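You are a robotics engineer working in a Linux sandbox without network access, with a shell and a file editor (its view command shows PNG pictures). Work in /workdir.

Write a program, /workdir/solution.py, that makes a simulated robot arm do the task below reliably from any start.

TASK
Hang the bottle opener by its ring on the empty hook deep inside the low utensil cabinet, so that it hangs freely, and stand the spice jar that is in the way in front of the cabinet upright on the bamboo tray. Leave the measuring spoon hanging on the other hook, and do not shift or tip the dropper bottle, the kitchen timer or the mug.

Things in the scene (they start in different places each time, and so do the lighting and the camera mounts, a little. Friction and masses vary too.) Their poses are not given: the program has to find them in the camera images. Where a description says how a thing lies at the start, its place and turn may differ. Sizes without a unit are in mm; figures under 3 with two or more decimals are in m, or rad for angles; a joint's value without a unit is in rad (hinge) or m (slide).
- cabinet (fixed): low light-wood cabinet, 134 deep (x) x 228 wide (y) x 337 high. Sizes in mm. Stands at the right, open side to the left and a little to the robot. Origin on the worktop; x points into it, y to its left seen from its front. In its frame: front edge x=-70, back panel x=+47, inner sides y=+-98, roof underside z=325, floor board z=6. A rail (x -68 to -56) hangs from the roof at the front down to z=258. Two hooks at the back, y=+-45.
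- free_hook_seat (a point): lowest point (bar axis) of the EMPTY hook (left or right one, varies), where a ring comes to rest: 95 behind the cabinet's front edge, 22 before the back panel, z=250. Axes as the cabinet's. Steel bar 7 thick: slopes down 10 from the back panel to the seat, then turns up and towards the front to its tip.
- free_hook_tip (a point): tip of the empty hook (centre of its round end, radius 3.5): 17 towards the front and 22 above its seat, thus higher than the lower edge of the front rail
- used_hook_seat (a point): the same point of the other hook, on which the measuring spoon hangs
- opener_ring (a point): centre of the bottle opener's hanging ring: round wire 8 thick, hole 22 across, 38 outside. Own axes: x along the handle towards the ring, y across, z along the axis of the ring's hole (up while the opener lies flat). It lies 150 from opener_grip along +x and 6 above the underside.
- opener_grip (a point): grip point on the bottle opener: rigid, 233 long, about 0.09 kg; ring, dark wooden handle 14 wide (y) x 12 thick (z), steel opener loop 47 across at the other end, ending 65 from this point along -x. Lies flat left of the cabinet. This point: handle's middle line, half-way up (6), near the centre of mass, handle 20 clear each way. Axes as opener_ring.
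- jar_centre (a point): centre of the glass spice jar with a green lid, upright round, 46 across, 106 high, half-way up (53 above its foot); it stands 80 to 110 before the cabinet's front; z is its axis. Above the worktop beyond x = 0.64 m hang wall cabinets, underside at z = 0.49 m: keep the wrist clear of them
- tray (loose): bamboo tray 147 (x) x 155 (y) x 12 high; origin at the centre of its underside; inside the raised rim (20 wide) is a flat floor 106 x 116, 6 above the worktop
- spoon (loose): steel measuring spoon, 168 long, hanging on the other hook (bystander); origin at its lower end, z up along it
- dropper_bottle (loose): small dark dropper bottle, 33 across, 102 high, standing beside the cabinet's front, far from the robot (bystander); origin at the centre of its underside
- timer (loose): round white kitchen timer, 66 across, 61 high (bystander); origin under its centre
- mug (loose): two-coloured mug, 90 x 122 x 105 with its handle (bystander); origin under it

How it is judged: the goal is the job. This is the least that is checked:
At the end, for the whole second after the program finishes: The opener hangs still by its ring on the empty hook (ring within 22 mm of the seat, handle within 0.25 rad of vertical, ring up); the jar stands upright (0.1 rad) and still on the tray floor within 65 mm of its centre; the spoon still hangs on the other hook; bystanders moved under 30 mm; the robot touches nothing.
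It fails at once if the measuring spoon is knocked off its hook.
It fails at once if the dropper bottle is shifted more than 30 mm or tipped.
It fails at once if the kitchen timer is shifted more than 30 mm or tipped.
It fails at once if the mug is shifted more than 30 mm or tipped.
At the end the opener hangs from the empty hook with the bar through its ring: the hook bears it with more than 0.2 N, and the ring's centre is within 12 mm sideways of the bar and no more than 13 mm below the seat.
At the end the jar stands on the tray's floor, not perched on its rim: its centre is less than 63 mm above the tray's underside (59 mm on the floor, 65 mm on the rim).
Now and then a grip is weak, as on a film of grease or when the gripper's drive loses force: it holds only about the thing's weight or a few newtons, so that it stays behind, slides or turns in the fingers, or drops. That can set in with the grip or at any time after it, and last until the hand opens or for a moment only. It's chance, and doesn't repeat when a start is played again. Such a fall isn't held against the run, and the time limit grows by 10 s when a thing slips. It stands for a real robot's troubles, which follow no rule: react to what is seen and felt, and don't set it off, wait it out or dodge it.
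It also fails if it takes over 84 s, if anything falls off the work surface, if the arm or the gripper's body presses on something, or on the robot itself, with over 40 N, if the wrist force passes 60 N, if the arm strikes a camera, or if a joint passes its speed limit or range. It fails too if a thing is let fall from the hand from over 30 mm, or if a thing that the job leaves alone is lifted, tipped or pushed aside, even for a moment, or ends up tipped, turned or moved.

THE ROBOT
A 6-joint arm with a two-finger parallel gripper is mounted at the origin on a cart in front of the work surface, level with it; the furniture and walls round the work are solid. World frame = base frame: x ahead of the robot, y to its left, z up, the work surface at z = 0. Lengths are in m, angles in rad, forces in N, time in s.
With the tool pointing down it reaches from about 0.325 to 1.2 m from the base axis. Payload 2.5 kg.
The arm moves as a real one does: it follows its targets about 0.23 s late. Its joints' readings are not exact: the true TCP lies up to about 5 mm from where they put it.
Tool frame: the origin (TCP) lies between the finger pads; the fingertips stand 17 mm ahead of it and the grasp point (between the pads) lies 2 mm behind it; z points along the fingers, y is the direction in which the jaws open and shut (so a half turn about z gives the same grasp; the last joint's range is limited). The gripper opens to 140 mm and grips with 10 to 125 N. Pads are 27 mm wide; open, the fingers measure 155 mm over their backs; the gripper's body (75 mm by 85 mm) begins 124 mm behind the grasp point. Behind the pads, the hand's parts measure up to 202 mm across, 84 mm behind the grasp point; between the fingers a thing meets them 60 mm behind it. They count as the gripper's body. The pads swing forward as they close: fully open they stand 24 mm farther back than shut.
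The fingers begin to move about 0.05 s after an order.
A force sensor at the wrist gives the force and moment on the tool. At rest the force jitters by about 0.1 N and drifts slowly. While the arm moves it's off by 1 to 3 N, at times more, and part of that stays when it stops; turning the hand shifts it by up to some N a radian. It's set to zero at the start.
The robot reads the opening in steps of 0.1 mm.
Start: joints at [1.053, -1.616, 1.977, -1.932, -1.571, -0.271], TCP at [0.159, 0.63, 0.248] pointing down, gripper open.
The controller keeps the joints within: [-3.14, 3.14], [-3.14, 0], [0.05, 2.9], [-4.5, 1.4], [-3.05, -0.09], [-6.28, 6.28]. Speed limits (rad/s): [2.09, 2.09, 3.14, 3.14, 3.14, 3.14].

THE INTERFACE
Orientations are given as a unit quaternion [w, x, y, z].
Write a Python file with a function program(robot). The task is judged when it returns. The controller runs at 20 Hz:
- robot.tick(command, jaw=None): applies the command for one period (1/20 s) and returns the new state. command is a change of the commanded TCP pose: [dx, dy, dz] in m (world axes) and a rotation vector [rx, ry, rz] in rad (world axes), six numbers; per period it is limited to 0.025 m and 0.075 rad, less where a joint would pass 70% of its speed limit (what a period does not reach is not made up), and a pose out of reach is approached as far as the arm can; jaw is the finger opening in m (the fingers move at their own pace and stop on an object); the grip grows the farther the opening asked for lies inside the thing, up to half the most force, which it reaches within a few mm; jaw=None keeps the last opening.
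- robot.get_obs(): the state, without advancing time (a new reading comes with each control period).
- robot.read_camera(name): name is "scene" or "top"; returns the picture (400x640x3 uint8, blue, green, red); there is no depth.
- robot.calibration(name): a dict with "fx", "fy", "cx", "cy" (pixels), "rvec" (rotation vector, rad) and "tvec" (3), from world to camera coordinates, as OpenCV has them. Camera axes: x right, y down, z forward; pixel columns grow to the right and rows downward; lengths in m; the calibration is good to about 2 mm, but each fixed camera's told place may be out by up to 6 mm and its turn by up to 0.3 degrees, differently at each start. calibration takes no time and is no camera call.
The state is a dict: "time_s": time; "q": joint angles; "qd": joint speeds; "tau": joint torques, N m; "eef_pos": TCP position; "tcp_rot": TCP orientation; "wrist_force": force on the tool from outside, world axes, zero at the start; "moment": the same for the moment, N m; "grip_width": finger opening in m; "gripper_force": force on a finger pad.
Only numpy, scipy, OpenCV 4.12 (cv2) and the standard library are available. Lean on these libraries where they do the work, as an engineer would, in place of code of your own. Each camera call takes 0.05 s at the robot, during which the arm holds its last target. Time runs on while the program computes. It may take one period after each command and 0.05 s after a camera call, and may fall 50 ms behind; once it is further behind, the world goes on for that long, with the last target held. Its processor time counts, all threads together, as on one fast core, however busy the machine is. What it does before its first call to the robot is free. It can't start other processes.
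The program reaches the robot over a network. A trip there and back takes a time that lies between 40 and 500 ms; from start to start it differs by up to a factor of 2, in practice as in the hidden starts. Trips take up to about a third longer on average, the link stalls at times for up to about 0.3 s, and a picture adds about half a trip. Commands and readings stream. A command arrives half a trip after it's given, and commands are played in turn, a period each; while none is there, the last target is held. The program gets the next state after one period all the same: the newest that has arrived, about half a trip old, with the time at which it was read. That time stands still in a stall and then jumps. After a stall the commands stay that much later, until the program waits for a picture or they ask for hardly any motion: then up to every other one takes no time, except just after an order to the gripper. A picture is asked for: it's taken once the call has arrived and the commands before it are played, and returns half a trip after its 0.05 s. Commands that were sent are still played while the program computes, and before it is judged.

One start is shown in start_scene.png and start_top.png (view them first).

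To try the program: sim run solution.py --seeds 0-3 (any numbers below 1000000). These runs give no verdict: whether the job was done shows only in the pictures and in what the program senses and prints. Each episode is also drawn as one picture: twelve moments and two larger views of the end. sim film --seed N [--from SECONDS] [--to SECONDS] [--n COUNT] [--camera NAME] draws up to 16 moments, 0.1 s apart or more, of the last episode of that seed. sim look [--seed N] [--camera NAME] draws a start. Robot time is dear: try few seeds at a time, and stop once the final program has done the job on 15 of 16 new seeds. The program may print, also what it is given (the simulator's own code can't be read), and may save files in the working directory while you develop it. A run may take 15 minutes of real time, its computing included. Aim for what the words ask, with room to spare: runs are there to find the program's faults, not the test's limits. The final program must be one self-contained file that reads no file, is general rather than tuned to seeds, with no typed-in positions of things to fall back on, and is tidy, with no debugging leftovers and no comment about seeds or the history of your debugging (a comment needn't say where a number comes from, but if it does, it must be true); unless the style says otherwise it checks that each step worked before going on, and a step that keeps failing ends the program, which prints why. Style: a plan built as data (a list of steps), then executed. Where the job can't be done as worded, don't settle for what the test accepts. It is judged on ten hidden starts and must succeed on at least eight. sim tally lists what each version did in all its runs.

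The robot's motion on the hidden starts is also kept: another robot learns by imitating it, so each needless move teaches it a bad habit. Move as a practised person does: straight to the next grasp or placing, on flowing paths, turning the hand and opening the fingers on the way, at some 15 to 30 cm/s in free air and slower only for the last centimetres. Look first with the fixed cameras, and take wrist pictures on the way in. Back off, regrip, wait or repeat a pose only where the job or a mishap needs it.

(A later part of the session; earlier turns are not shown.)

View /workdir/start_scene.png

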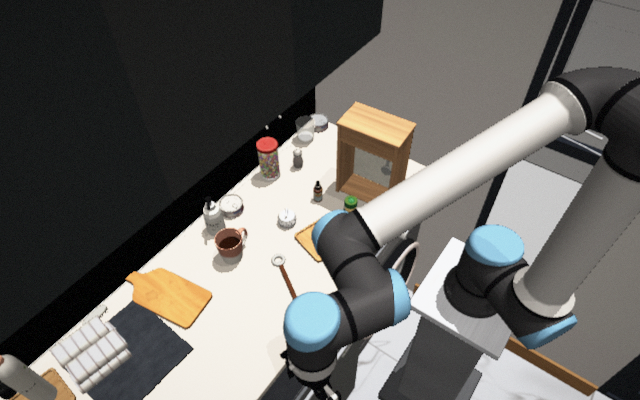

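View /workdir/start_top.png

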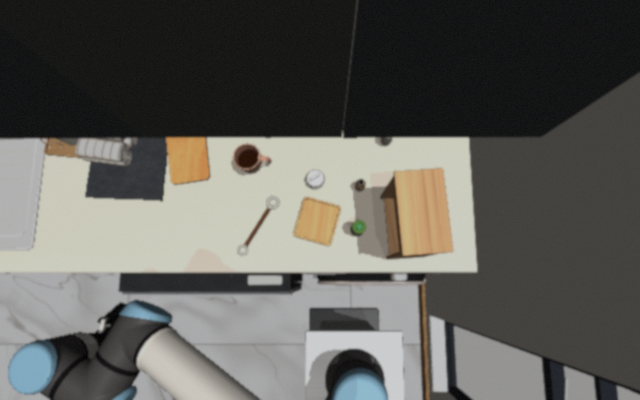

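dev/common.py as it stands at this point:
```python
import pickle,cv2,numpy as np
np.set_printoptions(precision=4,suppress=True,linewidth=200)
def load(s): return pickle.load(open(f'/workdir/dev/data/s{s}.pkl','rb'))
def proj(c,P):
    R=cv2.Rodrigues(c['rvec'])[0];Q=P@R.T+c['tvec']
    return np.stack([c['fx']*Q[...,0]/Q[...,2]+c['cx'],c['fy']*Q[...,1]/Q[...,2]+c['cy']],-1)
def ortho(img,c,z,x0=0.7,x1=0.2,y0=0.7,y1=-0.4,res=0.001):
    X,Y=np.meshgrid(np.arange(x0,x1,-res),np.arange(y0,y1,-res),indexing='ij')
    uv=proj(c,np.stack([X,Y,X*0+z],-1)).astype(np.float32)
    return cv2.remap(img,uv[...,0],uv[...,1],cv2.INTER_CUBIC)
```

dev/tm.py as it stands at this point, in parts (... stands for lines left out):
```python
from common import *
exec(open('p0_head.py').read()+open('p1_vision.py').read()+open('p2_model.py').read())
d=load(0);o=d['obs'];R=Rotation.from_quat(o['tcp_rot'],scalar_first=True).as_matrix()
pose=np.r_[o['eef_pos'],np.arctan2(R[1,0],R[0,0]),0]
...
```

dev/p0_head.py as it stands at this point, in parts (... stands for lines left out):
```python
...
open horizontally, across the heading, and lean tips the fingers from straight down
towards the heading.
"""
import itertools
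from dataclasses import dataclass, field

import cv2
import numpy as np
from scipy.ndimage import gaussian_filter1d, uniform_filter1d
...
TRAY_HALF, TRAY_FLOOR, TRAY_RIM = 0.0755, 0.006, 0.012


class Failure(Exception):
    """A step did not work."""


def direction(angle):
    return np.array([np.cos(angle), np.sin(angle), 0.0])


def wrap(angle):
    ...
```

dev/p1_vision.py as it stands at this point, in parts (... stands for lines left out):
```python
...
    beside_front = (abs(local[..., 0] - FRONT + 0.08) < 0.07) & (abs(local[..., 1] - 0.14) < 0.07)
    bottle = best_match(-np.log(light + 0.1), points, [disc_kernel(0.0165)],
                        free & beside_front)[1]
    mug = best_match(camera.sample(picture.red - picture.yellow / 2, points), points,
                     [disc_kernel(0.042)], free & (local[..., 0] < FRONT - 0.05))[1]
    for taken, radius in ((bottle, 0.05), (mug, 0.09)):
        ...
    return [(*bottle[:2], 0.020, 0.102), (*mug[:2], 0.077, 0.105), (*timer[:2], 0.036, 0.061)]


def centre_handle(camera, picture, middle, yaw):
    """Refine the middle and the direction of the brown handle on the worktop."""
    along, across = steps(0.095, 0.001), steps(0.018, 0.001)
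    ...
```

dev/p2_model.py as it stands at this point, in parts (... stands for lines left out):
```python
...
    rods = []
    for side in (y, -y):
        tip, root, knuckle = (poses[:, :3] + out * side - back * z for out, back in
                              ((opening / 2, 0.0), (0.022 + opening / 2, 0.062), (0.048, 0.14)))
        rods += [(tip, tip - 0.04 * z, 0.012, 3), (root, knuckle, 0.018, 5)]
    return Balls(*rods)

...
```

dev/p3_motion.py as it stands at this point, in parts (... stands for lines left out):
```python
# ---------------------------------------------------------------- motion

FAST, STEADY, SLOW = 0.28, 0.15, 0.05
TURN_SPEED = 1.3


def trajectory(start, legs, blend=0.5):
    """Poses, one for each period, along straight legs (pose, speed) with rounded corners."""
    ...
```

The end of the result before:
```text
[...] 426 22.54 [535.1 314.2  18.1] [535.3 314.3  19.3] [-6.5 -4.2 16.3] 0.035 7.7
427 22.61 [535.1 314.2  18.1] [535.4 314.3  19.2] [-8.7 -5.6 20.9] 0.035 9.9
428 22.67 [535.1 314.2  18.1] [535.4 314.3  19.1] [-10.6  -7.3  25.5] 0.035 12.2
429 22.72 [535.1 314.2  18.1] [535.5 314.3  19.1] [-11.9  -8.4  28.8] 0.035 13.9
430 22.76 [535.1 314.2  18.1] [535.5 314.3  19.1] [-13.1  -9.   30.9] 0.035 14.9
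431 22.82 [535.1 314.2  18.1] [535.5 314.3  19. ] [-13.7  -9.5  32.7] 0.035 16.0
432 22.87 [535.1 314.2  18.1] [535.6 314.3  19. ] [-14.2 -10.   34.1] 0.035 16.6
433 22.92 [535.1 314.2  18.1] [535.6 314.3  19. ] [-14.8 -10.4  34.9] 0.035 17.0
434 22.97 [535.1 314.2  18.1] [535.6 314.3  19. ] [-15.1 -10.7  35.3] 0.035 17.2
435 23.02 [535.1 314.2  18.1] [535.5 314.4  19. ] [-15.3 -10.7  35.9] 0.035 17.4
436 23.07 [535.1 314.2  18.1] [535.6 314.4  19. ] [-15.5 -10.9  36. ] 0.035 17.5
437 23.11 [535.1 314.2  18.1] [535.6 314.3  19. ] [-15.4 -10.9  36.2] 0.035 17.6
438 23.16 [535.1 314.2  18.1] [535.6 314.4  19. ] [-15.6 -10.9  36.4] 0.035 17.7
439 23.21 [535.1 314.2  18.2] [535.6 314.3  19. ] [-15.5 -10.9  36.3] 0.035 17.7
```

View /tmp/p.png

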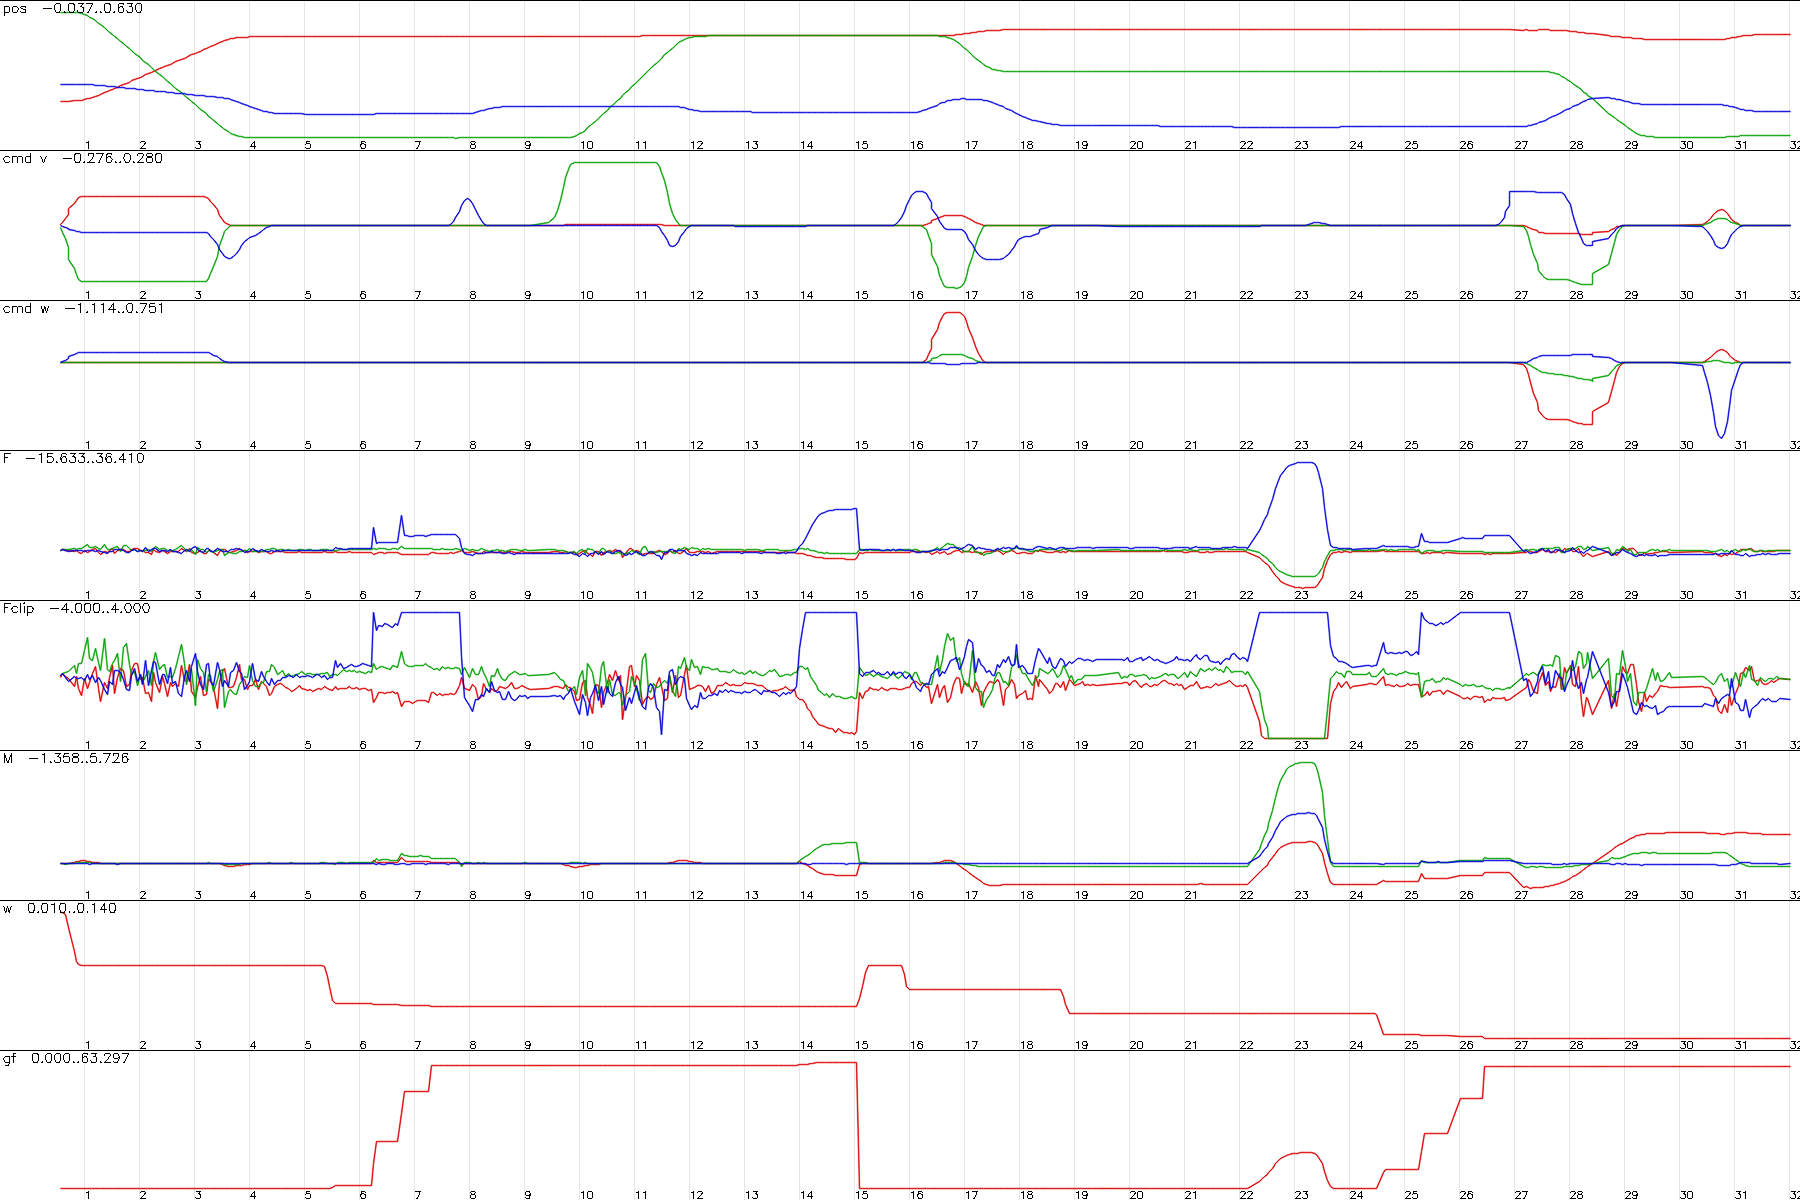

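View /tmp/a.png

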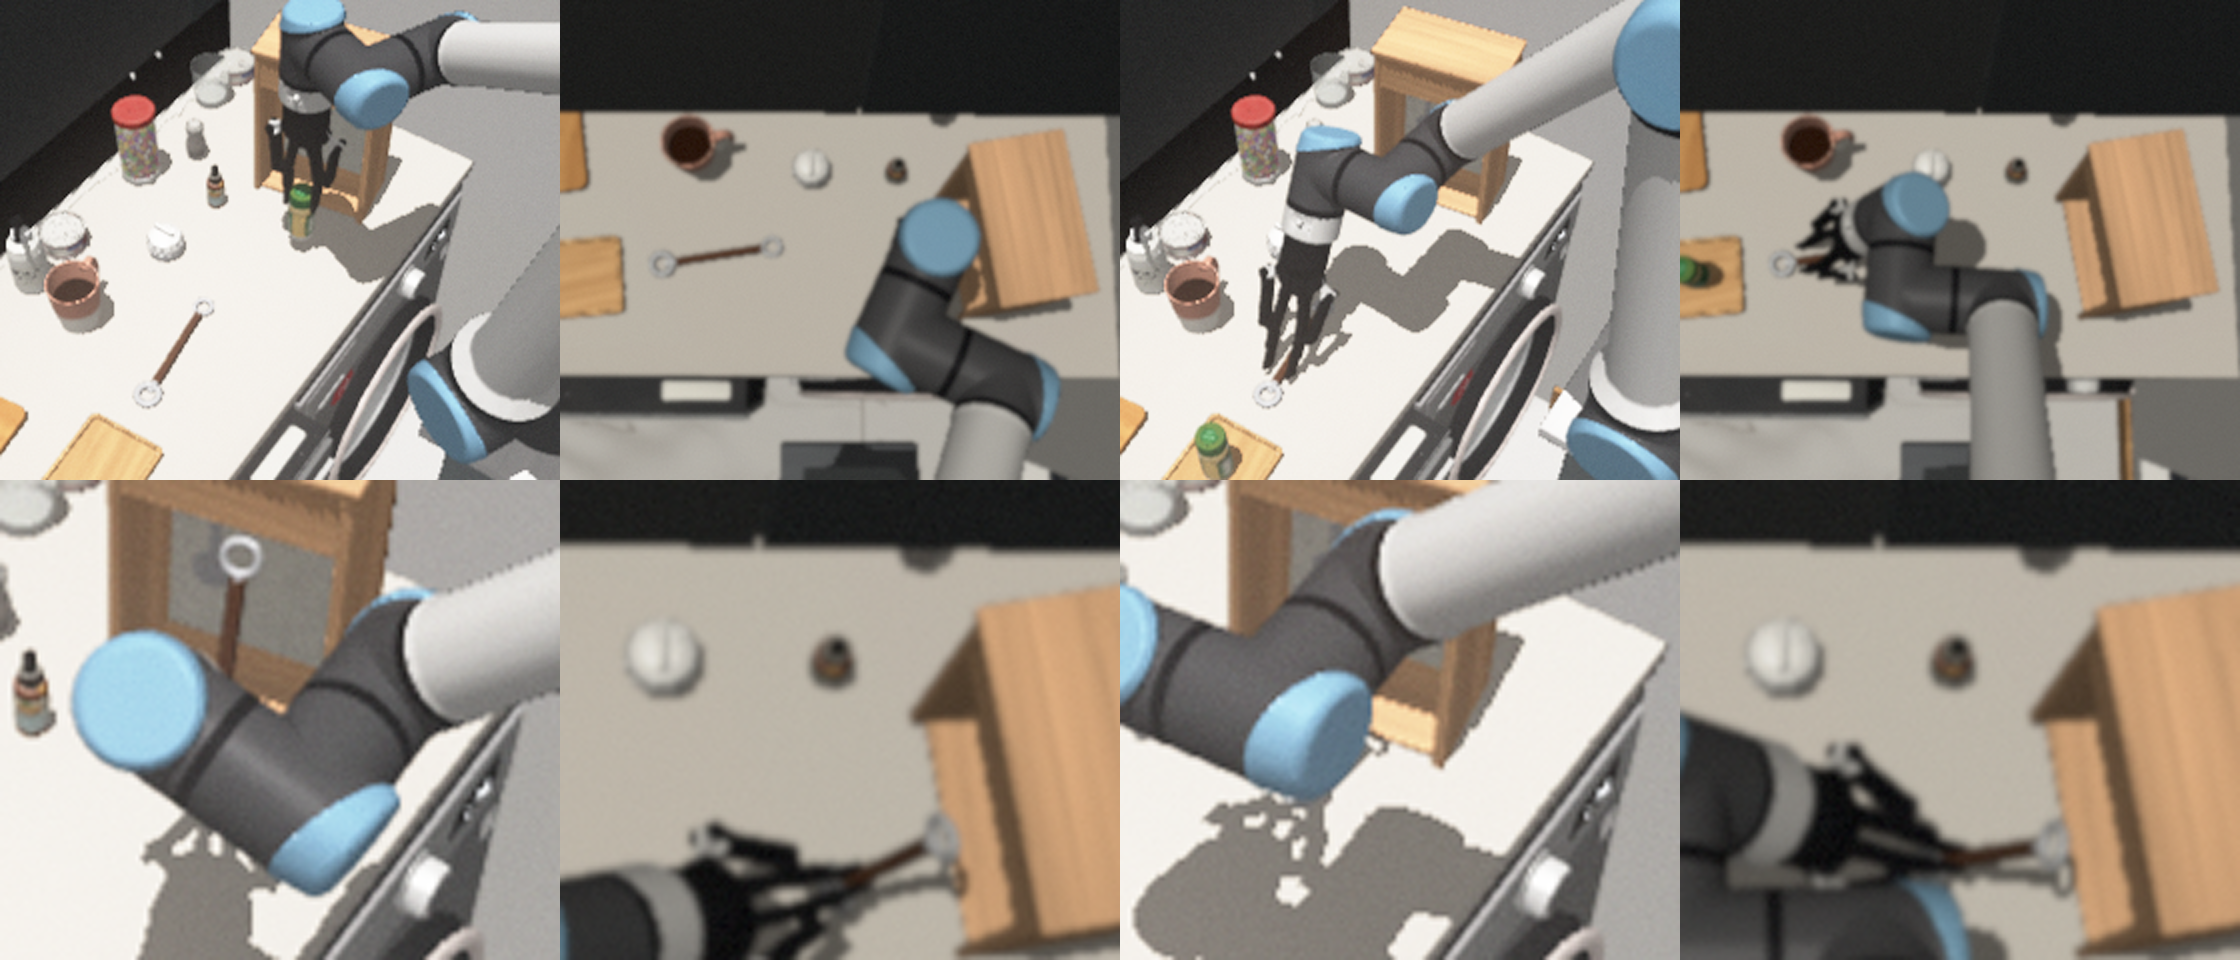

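```bash
cd /workdir/dev; python3 - <<'E'
s=open('p0_head.py').read()
s=s.replace('''class Failure(Exception):
    """A step did not work."""
''','''class Failure(Exception):
    """A step did not work. mishap names the recovery to try, if there is one."""

    def __init__(self, reason, mishap=None):
        super().__init__(reason)
        self.mishap = mishap
''').replace("import itertools\nfrom dataclasses import dataclass, field\n","import itertools\nfrom collections import Counter, deque\nfrom dataclasses import dataclass\n")
open('p0_head.py','w').write(s)
s=open('p1_vision.py').read()
a=s.index("    mug = best_match(");b=s.index("def centre_handle")
s=s[:a]+'''    copper = camera.sample(picture.red - picture.yellow / 2, points)
    mug = best_match(copper, points, [disc_kernel(0.042)], free & (local[..., 0] < FRONT - 0.05))[1]
    from_mug, from_bottle = (np.linalg.norm(points - p, axis=-1) for p in (mug, bottle))
    handle = best_match(copper, points, [disc_kernel(0.008)], abs(from_mug - 0.066) < 0.005)[1]
    outline = np.minimum(np.hypot(*np.gradient(light)), 0.04)
    rim = contrast_kernel(abs(np.hypot(*kernel_cells(0.06)) - 0.032) - 0.004, 0.010, gap=0.006)
    timer = best_match(outline, points, [rim], free & (from_mug > 0.09) & (from_bottle > 0.05)
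                       & (cv2.blur(light, (9, 9)) > 0.85) & (points[..., 0] > 0.5))[1]
    return [(*bottle[:2], 0.020, 0.102), (*mug[:2], 0.049, 0.105), (*handle[:2], 0.020, 0.105),
            (*timer[:2], 0.036, 0.061)]


'''+s[b:]
s+='''def opener_masks(rows, columns, view_axes, axes):
    """The ring and the handle as seen along a line of sight through the ring's centre."""
    along, across, normal = axes @ view_axes.T

    def draw(points, radius):
        mask = np.zeros((len(rows), len(columns)), np.uint8)
        pixels = np.int32((points - [rows[0], columns[0]])[:, ::-1] * 16000)
        if radius:
            cv2.polylines(mask, [pixels], True, 255, round(radius * 2000) - 1, cv2.LINE_AA, 4)
        else:
            cv2.fillConvexPoly(mask, cv2.convexHull(pixels), 255, cv2.LINE_AA, 4)
        return mask / np.float32(255)

    angles = np.linspace(0, 2 * np.pi, 24, endpoint=False)[:, None]
    ring = draw(0.015 * (np.cos(angles) * along + np.sin(angles) * across), 0.004)
    corners = itertools.product(np.array(HANDLE) - RING_AT, (-0.006, 0.006), (-0.005, 0.005))
    handle = draw(np.array(list(corners)) @ [along, across, normal], 0)
    return [cv2.GaussianBlur(mask, (0, 0), 2.5) for mask in (ring, handle * (1 - ring))]


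def sight_ring(camera, picture, ring, axes):
    """Match the opener's ring end near where it is expected.

    Returns the match's score, a point on the line of sight through the ring, and the two
    directions across that line.
    """
    sight = (ring - camera.place) / np.linalg.norm(ring - camera.place)
    up = axes[0] - (axes[0] @ sight) * sight
    view_axes = np.array([up, np.cross(sight, up)]) / np.linalg.norm(up)
    rows, columns = np.arange(-50, 26) * 0.001, steps(0.025, 0.001)
    ring_mask, handle_mask = opener_masks(rows, columns, view_axes, axes)
    search_rows, search_columns = 28, 20
    points = grid(ring, view_axes[0], rows[0] + np.arange(-search_rows, len(rows) + search_rows) * 0.001,
                  view_axes[1], steps(0.025 + search_columns * 0.001, 0.001))
    score = cv2.matchTemplate(camera.sample(picture.red, points), handle_mask, cv2.TM_CCOEFF_NORMED)
    steel = [cv2.matchTemplate(camera.sample(cue, points)[28:], ring_mask[28:], cv2.TM_CCOEFF_NORMED)
             for cue in (picture.light, picture.wood)]
    score = score + np.maximum(steel[0] ** 2, np.minimum(steel[1], 0) ** 2)
    fine = cv2.resize(score, None, fx=4, fy=4, interpolation=cv2.INTER_CUBIC)
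    cell = np.array(np.unravel_index(np.argmax(fine), fine.shape))
    offset = ((cell - 1.5) / 4 - [search_rows, search_columns]) * 0.001
    return fine.max(), ring + offset @ view_axes, view_axes


def opener_axes(heading, rise):
    """Along the handle towards the ring, across it, and through the ring (the fingers' way)."""
    ahead = direction(heading)
    return np.array([np.cos(rise) * ahead + np.sin(rise) * EZ, direction(heading - np.pi / 2),
                     np.sin(rise) * ahead - np.cos(rise) * EZ])


def find_held_ring(cameras, pictures, ring, heading, rise):
    """The ring of the opener in the hand, from both cameras; None if they do not agree on one."""
    grip = ring - RING_AT * opener_axes(heading, rise)[0]

    def triangulate(guess, angle):
        scores, points, view_axes = zip(*(
            sight_ring(cameras[name], pictures[name], guess, opener_axes(heading, angle))
            for name in cameras))
        offsets = np.concatenate([a @ p for a, p in zip(view_axes, points)])
        point, misfit = np.linalg.lstsq(np.vstack(view_axes), offsets, rcond=None)[:2]
        return min(scores), np.sqrt(misfit.sum()), point

    for turn in (0.0, 0.25, -0.25, 0.5, -0.5):
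        found = triangulate(grip + RING_AT * opener_axes(heading, rise + turn)[0], rise + turn)[2]
        handle = found - grip
        score, misfit, found = triangulate(found, np.arctan2(handle[2], handle @ direction(heading)))
        if score > 0.7 and misfit < 0.003:
            return found
    return None


def handle_contrast(camera, picture, ends):
    """How much redder a line in the picture is than its sides."""
    along = (ends[1] - ends[0]) / np.linalg.norm(ends[1] - ends[0])
    across = np.cross(along, ends[0] - camera.place)
    lengths = np.linspace(0, np.linalg.norm(ends[1] - ends[0]), 16)
    points = grid(ends[0], along, lengths, across / np.linalg.norm(across), steps(0.026, 0.002))
    red = np.median(camera.sample(picture.red, points), axis=0)
    return (red[8:-8] - np.minimum(red[:-16], red[16:])).max()


'''
open('p1_vision.py','w').write(s)
s=open('p2_model.py').read()
s=s.replace("((opening / 2, 0.0), (0.022","((0.004 + opening / 2, 0.0), (0.022").replace("tip - 0.04 * z, 0.012, 3)","tip - 0.04 * z, 0.011, 3)")
s+='''def view_room(pose, camera, points):
    """How far the arm stays from a camera's lines of sight to some points."""
    parts = arm_balls(pose[None])[1:]
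    centres = np.concatenate([part.centres[0] for part in parts]) - np.asarray(points)[:, None]
    sight = camera.place - np.asarray(points)[:, None]
    sight /= np.linalg.norm(sight, axis=-1, keepdims=True)
    aside = centres - np.maximum(dot(centres, sight), 0)[..., None] * sight
    return (np.linalg.norm(aside, axis=-1) - np.concatenate([part.radii for part in parts])).min()


'''
open('p2_model.py','w').write(s)
s=open('p3_motion.py').read()
s+='''def raised(pose, height):
    return pose + [0, 0, height, 0, 0]


def at_height(pose, z):
    return raised(pose, z - pose[2])


def facing(pose, heading):
    """The same hand pose, told with the heading (in half turns) nearest to the one given."""
    halves = round((heading - pose[3]) / np.pi)
    return np.r_[pose[:3], pose[3] + halves * np.pi, pose[4] * (-1) ** halves]


class Arm:
    """Streams poses to the robot and keeps its latest readings."""

    def __init__(self, robot):
        self.robot = robot
        self.state = robot.get_obs()
        x = Rotation.from_quat(self.state["tcp_rot"], scalar_first=True).apply(EX)
        self.pose = np.r_[self.state["eef_pos"], np.arctan2(x[1], x[0]), np.arcsin(x[2])]
        self.jaw = self.state["grip_width"]
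        self.history = deque([self.state], maxlen=400)

    def send(self, pose):
        turn = hand_rotation(pose) * hand_rotation(self.pose).inv()
        state = self.robot.tick(np.r_[pose[:3] - self.pose[:3], turn.as_rotvec()], jaw=self.jaw)
        if state["time_s"] > self.state["time_s"]:
            self.history.append(state)
        self.pose, self.state = pose, state

    def follow(self, poses, watch=None, jaw=None):
        """Run along poses. watch may raise a Failure; jaw is taken up a third of the way along."""
        self.pose = facing(self.pose, poses[0][3])
        for number, pose in enumerate(poses):
            if jaw is not None and number >= len(poses) / 3:
                self.jaw = jaw
            self.send(pose)
            if watch:
                watch()

    def wait_for(self, condition, seconds=2.0):
        for _ in range(round(seconds / PERIOD)):
            if condition():
                return True
            self.send(self.pose)
        return condition()

    def settle(self, within=0.0006):
        """Wait until the readings show the arm at rest on its target."""
        self.wait_for(lambda: np.linalg.norm(self.state["eef_pos"] - self.pose[:3]) < within
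                      or (abs(self.state["qd"]).max() < 0.004
                          and np.linalg.norm(self.state["eef_pos"] - self.pose[:3]) < 0.003))

    def move_fingers(self, opening, speed=0.1):
        count = max(int(abs(opening - self.jaw) / speed / PERIOD), 1)
        for self.jaw in np.linspace(self.jaw, opening, count + 1)[1:]:
            self.send(self.pose)

    def recent(self, key, count=3):
        return np.median([self.history[-i][key] for i in range(1, min(count, len(self.history)) + 1)],
                         axis=0)

    def grip(self, opening):
        """Close the fingers; True if they hold something firmly."""
        self.move_fingers(opening)
        self.wait_for(lambda: self.state["grip_width"] < opening + 0.003)
        return self.wait_for(lambda: self.recent("gripper_force", 2) > FIRM_GRIP, 0.6)

    @property
    def empty(self):
        return self.recent("gripper_force") < 0.05


'''
s=s.replace("TURN_SPEED = 1.3\n","TURN_SPEED = 1.3\nFIRM_GRIP = 7.0\n")
open('p3_motion.py','w').write(s)
E
cat > p4_job.py <<'E'
# ---------------------------------------------------------------- planning

# The grips are light, so that a thing that meets something slides in the fingers.
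JAR_OPEN, JAR_SHUT, JAR_GRASP_Z, JAR_LIFT = 0.085, 0.0438, 0.088, 0.048
OPENER_OPEN, OPENER_SHUT, OPENER_LET_GO = 0.046, 0.0124, 0.030
GRIP_AT = 0.008  # along the handle, which keeps the pads off the loop
TIP_CLEARANCE = 0.003
RING_AT_REST = HOOK_SEAT + [0.002, -0.006]


@dataclass
class Hold:
    """How the hand holds the opener.

    slant is the angle by which the hand leans back towards the ring, so that it still points
    down when the opener is upright. ring is the ring's place along the hand's axes. error is
    where the cameras see the hand less where its joints put it.
    """
    slant: float
    ring: np.ndarray
    error: np.ndarray

    @classmethod
    def planned(cls, slant):
        height = TIP_CLEARANCE + 0.017 * np.cos(slant) + 0.0135 * np.sin(slant)
        axes = np.array(hand_axes(np.array([0, 0, 0, 0, -slant])))
        return cls(slant, axes @ [RING_AT - GRIP_AT, 0, HANDLE_Z - height], np.zeros(3))

    def hand(self, ring, heading, rise):
        """The hand pose that puts the ring at a point, the handle rising to it at an angle."""
        pose = np.r_[ring - self.error, heading, rise - self.slant]
        pose[:3] -= self.ring @ np.array(hand_axes(pose))
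        return pose

    def balls(self, poses):
        x, y, z = hand_axes(poses)
        ring = poses[:, :3] + self.error + self.ring[0] * x + self.ring[1] * y + self.ring[2] * z
        back = np.sin(self.slant) * z - np.cos(self.slant) * x
        loop = ring + (RING_AT - LOOP_AT) * back
        return Balls((ring, ring, RING_RADIUS, 1), (ring, loop, 0.008, 10), (loop, loop, LOOP_RADIUS, 1))

    def corrected(self, pose, seen):
        """The hold with the ring as seen. A small offset is the arm's and the cameras' error;
        beyond that, the opener has slid or turned in the fingers."""
        hand, opener = np.array(hand_axes(pose)), opener_axes(pose[3], pose[4] + self.slant)
        along, _, through = opener @ (seen - pose[:3] - self.error - self.ring @ hand)
        slid, swung = along - np.clip(along / 2, -0.004, 0.004), through - np.clip(through, -0.008, 0.008)
        ring = self.ring + hand @ ([slid, 0, swung] @ opener)
        turn = np.arctan2(-swung, np.linalg.norm(self.ring) + slid)
        return Hold(self.slant + turn, ring, seen - pose[:3] - ring @ hand)


class Job:
    """The robot, and what is known of the scene."""

    def __init__(self, robot):
        self.robot, self.arm = robot, Arm(robot)
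        self.home = self.arm.pose
        self.cameras = {name: Camera.told(robot.calibration(name)) for name in ("top", "scene")}
        self.whites = {}
        self.cabinet = self.side = self.tray = self.jar = self.opener = None
        self.bystanders = []
        self.hold = self.pick = self.look = self.look_ring = self.way_in = None

    def pictures(self, *names):
        images = {name: self.robot.read_camera(name) for name in names or self.cameras}
        for name in images.keys() - self.whites.keys():
            self.whites[name] = worktop_colour(self.cameras[name], images[name])
        return {name: Picture(image, self.whites[name]) for name, image in images.items()}

    def room(self, poses, opening, jar=None, load=None):
        """The tightest clearance along some poses, as a share of the clearance wanted."""
        spoon = self.cabinet.world([SPOON_BOWL[0], -self.side * HOOK_Y, 0])
        things = self.bystanders + [(*spoon[:2], 0.02, RAIL_EDGE)]
        if jar is not None:
            things.append((*jar[:2], JAR_RADIUS + 0.002, JAR_HEIGHT + TRAY_FLOOR))
        joints, upper, fore, end = arm_balls(poses)
        shares = [room_around(fore, self.cabinet, things) / 0.025,
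                  room_around(end, self.cabinet, things) / 0.025,
                  (end.centres[..., 2] - end.radii).min() / 0.025,
                  upper.gap_to(end) / 0.04,
                  room_around(finger_balls(poses, opening), self.cabinet, things) / 0.010,
                  np.minimum(joints - JOINT_LOW, JOINT_HIGH - joints)[:, :5].min() / 0.1]
        if load is not None:
            shares.append(room_around(load, self.cabinet, things) / 0.015)
        return min(shares)


def roomiest(options, room, purpose):
    """The first option with all the room wanted, or else the one with the most."""
    best, most = None, 0.0
    for option in options:
        share = room(option)
        if share >= 1:
            return option
        if share > most:
            best, most = option, share
    if best is None:
        raise Failure(f"there is no clear way to {purpose}")
    return best


def hanging_legs(job, hold, threading, hanging, swerve):
    """Under the rail, up before the hook, over its tip, down its bar, and upright on to the seat.

    The hand comes in from the middle of the cabinet, by the angle swerve, to clear the side wall.
    """
    heading = job.cabinet.yaw + job.side * swerve
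    tip = HOOK_TIP - [0, 0.001]
    before_tip = tip - 0.018 * np.array([np.sin(threading), -np.cos(threading)])
    low = RAIL_EDGE - RING_RADIUS - 0.012
    ring_path = [((FRONT - 0.025, low), 0.014, threading, STEADY),
                 ((-0.032, low), 0.0, threading, STEADY),
                 (before_tip, 0.0, threading, 0.08),
                 (tip, 0.0, threading, 0.035),
                 (HOOK_SEAT + [-0.003, 0.005], 0.0, threading, 0.035),
                 (HOOK_SEAT + [0.004, 0.002], 0.0, hanging, 0.09),
                 (RING_AT_REST - [0, 0.0025], 0.0, hanging, 0.016)]
    return [(hold.hand(job.cabinet.world([x, job.side * (HOOK_Y - inward), z]), heading, rise), speed)
            for (x, z), inward, rise, speed in ring_path]


HANGING_STYLES = [np.radians([threading, hanging, swerve]) for hanging, swerve, threading
                  in itertools.product((89, 84), (15, 11), (65, 70, 60, 75))]


def hanging_room(job, legs):
    return job.room(np.array([pose for pose, _ in legs]), OPENER_LET_GO, job.tray)


def choose_hold(job):
    """The slant of the grasp that has room both on the worktop and in the cabinet."""
    holds = [Hold.planned(slant) for slant in np.radians([28, 33, 23, 38, 18, 12])]
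    ring = job.opener.world([RING_AT, 0, HANDLE_Z])
    at_pick = [job.room(hold.hand(ring, job.opener.yaw, 0)[None], OPENER_OPEN, job.tray)
               for hold in holds]
    options = ((hold, pick_room, style) for style in HANGING_STYLES
               for hold, pick_room in zip(holds, at_pick))
    job.hold, _, style = roomiest(
        options, lambda o: min(o[1], hanging_room(job, hanging_legs(job, o[0], *o[2]))),
        "grasp the opener and hang it")
    job.pick = job.hold.hand(ring, job.opener.yaw, 0)
    choose_look(job, style[0])


def choose_look(job, threading):
    """A pose on the way into the cabinet at which both cameras see the ring."""
    def room(option):
        turn, steeper, y, z = option
        ring, heading = job.cabinet.world([FRONT - 0.08, y, z]), job.cabinet.yaw + turn
        pose = job.hold.hand(ring, heading, threading + steeper)
        points = [ring, ring - 0.06 * opener_axes(heading, threading + steeper)[0]]
        view = min(view_room(pose, camera, points) for camera in job.cameras.values()) / 0.035
        if view <= 0:
            return view
        return min(view, job.room(pose[None], HANDLE_WIDTH, job.tray, job.hold.balls(pose[None])))

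    options = sorted(itertools.product((-0.15, 0.0, 0.15, 0.3), (0.0, 0.12, 0.24),
                                       (job.side * 0.02, 0.05), (0.25, 0.29)),
                     key=lambda o: abs(o[0] - job.side * 0.25) + 1.5 * o[1]
                     + 4 * abs(o[2] - job.side * 0.02) + 3 * o[3])
    turn, steeper, y, z = roomiest(options, room, "show the ring to the cameras")
    job.look_ring = job.cabinet.world([FRONT - 0.08, y, z])
    job.look = job.hold.hand(job.look_ring, job.cabinet.yaw + turn, threading + steeper)


def nearest_turn(pose, heading):
    """The same pose, told with the heading (in whole turns) nearest to the one given."""
    return np.r_[pose[:3], heading + wrap(pose[3] - heading), pose[4]]


def way_down(pose, height):
    return [(raised(pose, height), FAST), (raised(pose, 0.018), STEADY), (pose, SLOW)]


def way_up(pose, z=0.17):
    """The leg, if any is needed, that takes the fingers above the things on the worktop."""
    return [(at_height(pose, z), STEADY)] if pose[2] < z - 0.01 else []


# ---------------------------------------------------------------- the steps

def survey(job):
    pictures = job.pictures()
    job.cabinet, job.cameras = find_cabinet(job.cameras, pictures)
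    job.side = find_free_side(job.cameras["scene"], pictures["scene"], job.cabinet)
    top = job.cameras["top"], pictures["top"]
    job.jar = find_lid(*top)
    job.tray = find_tray(*top, job.cabinet)
    job.opener = find_opener(*top, job.cabinet)
    job.bystanders = find_bystanders(*top, job.cabinet)
    choose_hold(job)


def grasp_jar(job):
    arm = job.arm
    options = (np.r_[job.jar[:2], JAR_GRASP_Z, job.cabinet.yaw + turn, lean]
               for lean, turn in itertools.product((0.0, 0.12, 0.24), (0.0, 0.4, -0.4, 0.8)))
    grasp = roomiest(options, lambda pose: job.room(np.array([raised(pose, 0.07), pose]), JAR_OPEN),
                     "grasp the jar")
    start = facing(arm.pose, grasp[3])
    arm.follow(trajectory(start, way_up(start) + way_down(grasp, 0.08)), jaw=JAR_OPEN)
    take_hold(arm, JAR_OPEN, JAR_SHUT, "jar")


def take_hold(arm, opening, shut, thing):
    """Grip; if the grip is weak, let go and grip once more."""
    if arm.grip(shut):
        return
    if not arm.empty:
        arm.move_fingers(shut + 0.012)
        arm.wait_for(lambda: arm.state["grip_width"] > shut + 0.008)
        if arm.grip(shut):
            return
    arm.move_fingers(opening)
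    raise Failure(f"the fingers have no firm hold of the {thing}", f"{thing} lost")


def still_holding(arm, thing):
    def watch():
        if arm.empty:
            raise Failure(f"the {thing} has slipped from the fingers", f"{thing} lost")
    return watch


def place_jar(job):
    arm = job.arm
    start = arm.pose
    goal = np.r_[job.tray[:2], start[2] + TRAY_FLOOR, start[3:]]

    def room(poses):
        poses = poses[::3]
        foot, top = (poses[:, :3] + (z - start[2]) * EZ for z in (0.01, JAR_HEIGHT))
        return job.room(poses, JAR_SHUT, load=Balls((foot, top, JAR_RADIUS, 4)))

    options = (trajectory(start, [(raised(start, lift), STEADY), (raised(goal, lift - 0.01), FAST),
                                  (raised(goal, 0.012), STEADY), (goal, 0.04)], blend=0.4)
               for lift in (JAR_LIFT, 0.09, 0.15))
    watch = still_holding(arm, "jar")
    arm.follow(roomiest(options, room, "carry the jar to the tray"), watch)
    arm.settle(0.001)
    watch()
    arm.move_fingers(JAR_OPEN, 0.15)
    job.jar = job.tray


def grasp_opener(job):
    arm = job.arm
    start = facing(arm.pose, job.pick[3])
    through = np.vstack([np.linspace(start, job.pick, 6),
                         np.linspace(job.pick, nearest_turn(job.look, job.pick[3]), 8)])
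    roll = arm_joints(through)[0][:, 5]
    roll += arm.state["q"][5] - roll[0]
    if abs(roll).max() > 5.4:  # the other way round keeps the last joint within its range
        start = facing(start, start[3] - np.sign(roll[-1]) * np.pi)
    options = (trajectory(start, way_up(start) + way_down(job.pick, height))
               for height in (0.07, 0.11, 0.16))
    arm.follow(roomiest(options, lambda poses: job.room(poses[::3], OPENER_OPEN + 0.02, job.jar)
                        if False else job.room(poses[len(poses) // 4::2], OPENER_OPEN, job.jar),
                        "reach the opener"), jaw=OPENER_OPEN)
    take_hold(arm, OPENER_OPEN, OPENER_SHUT, "opener")


def carry_opener(job):
    start = job.arm.pose
    look = nearest_turn(job.look, start[3])

    def room(poses):
        poses = poses[poses[:, 2] > start[2] + 0.03][::2]
        return job.room(poses, HANDLE_WIDTH, job.jar, job.hold.balls(poses))

    def way(lift, over, share):
        middle = start + share * (look - start)
        return trajectory(start, [(raised(start, lift), STEADY), (at_height(middle, over), FAST),
                                  (look, FAST)])

    options = (way(*shape) for shape in ((0.05, 0.13, 0.5), (0.05, 0.18, 0.5), (0.12, 0.20, 0.6),
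                                         (0.12, 0.22, 0.85), (0.18, 0.22, 0.9)))
    job.arm.follow(roomiest(options, room, "carry the opener to the cabinet"),
                   still_holding(job.arm, "opener"))


def sight_opener(job):
    """See where the ring really is, relative to the cabinet, and plan the way in from there."""
    arm = job.arm
    arm.settle()
    still_holding(arm, "opener")()
    if arm.recent("gripper_force") < FIRM_GRIP:
        raise Failure("the grip on the opener has gone weak", "opener askew")
    arm.pose = nearest_turn(arm.pose, job.cabinet.yaw)
    expected = job.hold.balls(arm.pose[None]).centres[0, 0]
    ring = find_held_ring(job.cameras, job.pictures(), expected, arm.pose[3], arm.pose[4] + job.hold.slant)
    if ring is None:
        raise Failure("the ring is not where the hand should hold it", "opener askew")
    hold = job.hold.corrected(arm.pose, ring)
    try:
        job.way_in = roomiest((hanging_legs(job, hold, *style) for style in HANGING_STYLES),
                              lambda legs: hanging_room(job, legs), "hang the opener as it is held")
    except Failure as failure:
        raise Failure(str(failure), "opener askew") from None
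    job.hold = hold


def hook_opener(job):
    """Thread the ring on to the hook and lower it until the hook is felt to bear it."""
    arm = job.arm
    poses = trajectory(arm.pose, job.way_in, blend=0.4)
    seated, above_seat = job.way_in[-1][0], job.way_in[-2][0]
    unloaded = []
    holding = still_holding(arm, "opener")

    def watch():
        holding()
        if np.linalg.norm(arm.state["eef_pos"] - above_seat[:3]) < 0.012:
            unloaded.append(arm.state["wrist_force"][2])

    arm.follow(poses, watch)
    for deeper in (0.0, 0.004, 0.008):
        if deeper:
            arm.follow(trajectory(arm.pose, [(raised(seated, -deeper), 0.02)], blend=0.2), holding)
        arm.settle()
        if arm.recent("wrist_force")[2] - np.percentile(unloaded, 20) > 1.3:
            return
    raise Failure("the hook does not bear the opener")


def release_opener(job):
    arm = job.arm
    arm.move_fingers(OPENER_LET_GO, 0.06)
    back = arm.pose - np.r_[0.05 * hand_axes(arm.pose)[2], 0, 0]
    arm.follow(trajectory(arm.pose, [(back, 0.1), (job.look, STEADY)]))


def inspect(job):
    job.arm.settle(0.003)
    job.pictures()


PLAN = [survey, grasp_jar, place_jar, grasp_opener, carry_opener, sight_opener, hook_opener,
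        release_opener, inspect]


def program(robot):
    job = Job(robot)
    NOTES['job'] = N = {}
    for step in PLAN:
        try:
            step(job)
        finally:
            N[step.__name__] = dict(tick=len(robot.log), hold=job.hold and vars(job.hold).copy(), pose=job.arm.pose, cab=vars(job.cabinet), side=job.side, cams={n: vars(c) for n, c in job.cameras.items()}, whites=job.whites, way=job.way_in)
            print(step.__name__, job.arm.state['time_s'], job.arm.state['wrist_force'].round(1), round(job.arm.state['gripper_force'], 1))
        if step is sight_opener: print(job.hold)
E
cat > th.py <<'E'
from common import *
import time
exec(''.join(open(f).read() for f in('p0_head.py','p1_vision.py','p2_model.py','p3_motion.py')))
d=pickle.load(open('logs/6603677537.pkl','rb'));n=d['notes']
cams={k:Camera.told(d['cal_'+k]) for k in('top','scene')}
wh={k:worktop_colour(cams[k],d['pics'][i][2]) for i,k in enumerate(cams)}
for k in cams: cams[k].rotation,cams[k].place=n['cams'][k]
cab=Frame(*n['cab']);pics={p[0]:Picture(p[2],wh[p[0]]) for p in d['pics'][6:8]}
ring=cab.world([-.11,-.03,.27]);ax=opener_axes(cab.yaw+.15,np.radians(72))
t=time.time()
for k in cams:
    r=sight_ring(cams[k],pics[k],ring,ax);print(k,r[0],r[2]@(r[1]-ring))
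print(time.time()-t)
print(ax@(find_held_ring(cams,pics,ring,cab.yaw+.15,np.radians(72))-ring))
E
python3 th.py
cat > fake.py <<'E'
# offline dry run: a perfect kinematic robot that replays captured start pictures
from common import *
import sys,time
exec(''.join(open(f).read() for f in('p0_head.py','p1_vision.py','p2_model.py','p3_motion.py','p4_job.py')))
class Fake:
    def __init__(s,d): s.d=d;s.o=dict(d['obs']);s.R=Rotation.from_quat(s.o['tcp_rot'],scalar_first=True);s.log=[];s.q6=[]
    def get_obs(s): return s.o
    def calibration(s,n): return s.d['cal_'+n]
    def read_camera(s,n): return s.d[n]
    def tick(s,c,jaw=None):
        o=dict(s.o);o['eef_pos']=o['eef_pos']+c[:3];s.R=Rotation.from_rotvec(c[3:])*s.R;o['time_s']+=.05;o['grip_width']=jaw
        o['gripper_force']=14. if abs(jaw-JAR_SHUT)<1e-5 or abs(jaw-OPENER_SHUT)<1e-5 else 0.
        M=s.R.as_matrix();h=np.arctan2(M[0,1],-M[1,1]);p=np.r_[o['eef_pos'],h,np.arctan2(M[:,2]@direction(h),-M[2,2])]
        q=arm_joints(p[None])[0][0];q[5]=s.o['q'][5]+wrap(q[5]-s.o['q'][5]);o['qd']=(q-s.o['q'])*20;o['q']=q
        o['wrist_force']=np.array([0,0,5.*(job.way_in is not None and np.linalg.norm(o['eef_pos']-job.way_in[-1][0][:3])<.001)])
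        s.o=o;s.log.append((c,o));return o
find_held_ring=lambda c,p,ring,h,r:ring
_r=roomiest;rep=[]
def roomiest(options,room,purpose):
    v=[]
    def rr(o): v.append(room(o));return v[-1]
    try: return _r(options,rr,purpose)
    finally: rep.append('%s#%d:%.1f'%(''.join(w[0] for w in purpose.split()),len(v),max(v)))
_f=find_free_side
for s in range(int(sys.argv[1]),int(sys.argv[2])):
  for sd in(1,-1):
    find_free_side=lambda *a:sd
    r=Fake(load(s));job=Job(r);rep.clear();ts=[]
    try:
        for st in PLAN[:-1]:
            t=time.process_time();n=len(r.log);st(job);ts.append(time.process_time()-t-(len(r.log)-n)*.0009)
    except Failure as e: print('FAIL',e)
    c=np.array([l[0] for l in r.log]);q=np.array([l[1]['q'] for l in r.log]);qd=np.array([l[1]['qd'] for l in r.log])
    print(s,sd,'T%.1f'%r.o['time_s'],'sl%.0f'%np.degrees(job.hold.slant),'q6 %.1f %.1f'%(q[:,5].min(),q[:,5].max()),'qd%.2f'%(abs(qd[1:])/JOINT_SPEED).max(),'w%.3f'%np.linalg.norm(c[:,3:],axis=1).max(),' '.join(rep),'cpu %.2f %.2f'%(ts[0],max(ts[1:])))
E
OMP_NUM_THREADS=1 python3 fake.py 0 12
```

```text
top 0.7796086 [-0.0284 -0.0014]
scene 1.5735576 [0.0016 0.0001]
0.028856992721557617
0 1 T19.1 sl28 q6 -2.6 -0.3 qd0.39 w0.059 gtoahi#1:1.3 strttc#9:1.0 gtj#1:1.7 ctjttt#1:1.7 rto#1:1.8 ctottc#1:1.8 htoaiih#1:1.3 cpu 0.48 0.04
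0 -1 T19.2 sl28 q6 -2.2 -0.3 qd0.39 w0.058 gtoahi#1:1.3 strttc#18:1.0 gtj#1:1.7 ctjttt#1:1.7 rto#1:1.8 ctottc#1:2.1 htoaiih#1:1.3 cpu 0.46 0.03
1 1 T19.5 sl28 q6 -2.6 0.7 qd0.56 w0.065 gtoahi#1:1.3 strttc#21:1.3 gtj#1:1.9 ctjttt#1:1.9 rto#1:2.2 ctottc#5:0.6 htoaiih#1:1.3 cpu 0.46 0.04
1 -1 T19.6 sl28 q6 -2.6 1.2 qd0.55 w0.065 gtoahi#1:1.3 strttc#10:1.4 gtj#1:1.9 ctjttt#1:1.9 rto#1:2.2 ctottc#5:0.6 htoaiih#1:1.3 cpu 0.60 0.03
2 1 T20.3 sl28 q6 -2.3 0.9 qd0.48 w0.065 gtoahi#1:1.3 strttc#19:1.3 gtj#1:1.5 ctjttt#1:1.5 rto#1:2.6 ctottc#5:0.7 htoaiih#1:1.3 cpu 0.47 0.04
FAIL there is no clear way to carry the opener to the cabinet
2 -1 T10.5 sl28 q6 -2.3 -0.3 qd0.35 w0.023 gtoahi#1:1.3 strttc#19:1.2 gtj#1:1.5 ctjttt#1:1.5 rto#1:2.6 ctottc#5:-1.1 cpu 0.47 0.03
FAIL there is no clear way to carry the opener to the cabinet
3 1 T9.8 sl28 q6 -2.6 -0.3 qd0.36 w0.031 gtoahi#1:1.3 strttc#21:1.2 gtj#1:1.6 ctjttt#1:1.6 rto#1:1.1 ctottc#5:-0.2 cpu 0.49 0.02
FAIL there is no clear way to carry the opener to the cabinet
3 -1 T9.8 sl28 q6 -2.6 -0.3 qd0.36 w0.031 gtoahi#49:1.3 strttc#10:1.4 gtj#1:1.6 ctjttt#1:1.6 rto#1:1.1 ctottc#5:-0.2 cpu 0.58 0.01
4 1 T20.9 sl28 q6 -2.7 -0.2 qd0.56 w0.065 gtoahi#1:1.3 strttc#19:1.2 gtj#1:1.2 ctjttt#1:1.2 rto#1:3.0 ctottc#5:0.1 htoaiih#1:1.3 cpu 0.60 0.03
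4 -1 T20.2 sl28 q6 -2.3 -0.2 qd0.53 w0.065 gtoahi#1:1.3 strttc#19:1.0 gtj#1:1.2 ctjttt#1:1.2 rto#1:3.0 ctottc#5:0.0 htoaiih#1:1.3 cpu 0.47 0.03
5 1 T18.1 sl18 q6 -2.2 -0.3 qd0.39 w0.057 gtoahi#53:1.1 strttc#19:1.3 gtj#1:1.6 ctjttt#1:1.6 rto#1:3.2 ctottc#4:1.4 htoaiih#9:1.1 cpu 0.63 0.06
5 -1 T19.0 sl18 q6 -1.8 -0.3 qd0.44 w0.064 gtoahi#5:1.1 strttc#38:1.2 gtj#1:1.6 ctjttt#1:1.6 rto#1:3.2 ctottc#5:1.6 htoaiih#1:1.1 cpu 0.53 0.04
6 1 T20.0 sl28 q6 -3.0 -0.3 qd0.53 w0.065 gtoahi#1:1.3 strttc#12:1.0 gtj#1:2.1 ctjttt#1:2.1 rto#1:2.5 ctottc#1:1.3 htoaiih#1:1.3 cpu 0.45 0.03
6 -1 T19.5 sl28 q6 -2.6 -0.3 qd0.54 w0.065 gtoahi#1:1.3 strttc#10:1.3 gtj#1:2.1 ctjttt#1:2.1 rto#1:2.5 ctottc#1:2.2 htoaiih#1:1.3 cpu 0.45 0.03
7 1 T18.8 sl12 q6 -2.1 -0.3 qd0.42 w0.065 gtoahi#60:1.0 strttc#48:0.6 gtj#1:1.4 ctjttt#1:1.4 rto#1:2.5 ctottc#1:2.6 htoaiih#10:1.0 cpu 0.77 0.07
7 -1 T19.3 sl12 q6 -2.1 -0.3 qd0.42 w0.065 gtoahi#6:1.1 strttc#48:0.6 gtj#1:1.4 ctjttt#1:1.4 rto#1:2.5 ctottc#1:2.9 htoaiih#1:1.1 cpu 0.73 0.03
8 1 T19.7 sl28 q6 -3.0 -0.3 qd0.55 w0.065 gtoahi#1:1.2 strttc#31:1.2 gtj#1:1.6 ctjttt#1:1.6 rto#1:2.8 ctottc#1:1.2 htoaiih#1:1.2 cpu 0.59 0.04
8 -1 T19.4 sl28 q6 -2.7 -0.3 qd0.50 w0.065 gtoahi#1:1.3 strttc#10:1.3 gtj#1:1.6 ctjttt#1:1.6 rto#1:2.8 ctottc#1:1.8 htoaiih#1:1.3 cpu 0.44 0.04
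9 1 T21.1 sl28 q6 -2.7 0.4 qd0.56 w0.065 gtoahi#1:1.3 strttc#19:1.2 gtj#1:1.5 ctjttt#1:1.5 rto#1:2.9 ctottc#1:1.4 htoaiih#1:1.3 cpu 0.71 0.04
9 -1 T20.2 sl28 q6 -5.1 -0.3 qd0.53 w0.065 gtoahi#1:1.3 strttc#19:1.3 gtj#1:1.5 ctjttt#1:1.5 rto#1:2.9 ctottc#1:1.3 htoaiih#1:1.3 cpu 0.46 0.04
10 1 T19.1 sl18 q6 -2.7 -0.3 qd0.43 w0.065 gtoahi#5:1.2 strttc#1:1.1 gtj#1:1.4 ctjttt#1:1.4 rto#1:1.4 ctottc#1:1.9 htoaiih#1:1.2 cpu 0.53 0.03
10 -1 T19.3 sl18 q6 -2.5 -0.3 qd0.42 w0.065 gtoahi#5:1.5 strttc#8:1.2 gtj#1:1.4 ctjttt#1:1.4 rto#1:1.4 ctottc#1:2.0 htoaiih#1:2.0 cpu 0.45 0.04
11 1 T21.4 sl28 q6 -3.0 0.6 qd0.55 w0.065 gtoahi#13:1.2 strttc#12:1.0 gtj#1:1.7 ctjttt#1:1.7 rto#1:3.4 ctottc#1:1.3 htoaiih#3:1.2 cpu 0.63 0.11
11 -1 T19.5 sl28 q6 -5.6 -0.3 qd0.51 w0.065 gtoahi#1:1.3 strttc#4:1.0 gtj#1:1.7 ctjttt#1:1.7 rto#1:3.4 ctottc#1:1.7 htoaiih#1:1.3 cpu 0.54 0.02
Traceback (most recent call last):
  File "/workdir/dev/th.py", line 14, in <module>
    print(ax@(find_held_ring(cams,pics,ring,cab.yaw+.15,np.radians(72))-ring))
              ~~~~~~~~~~~~~~~~~~~~~~~~~~~~~~~~~~~~~~~~~~~~~~~~~~~~~~~~~^~~~~
TypeError: unsupported operand type(s) for -: 'NoneType' and 'float'
```

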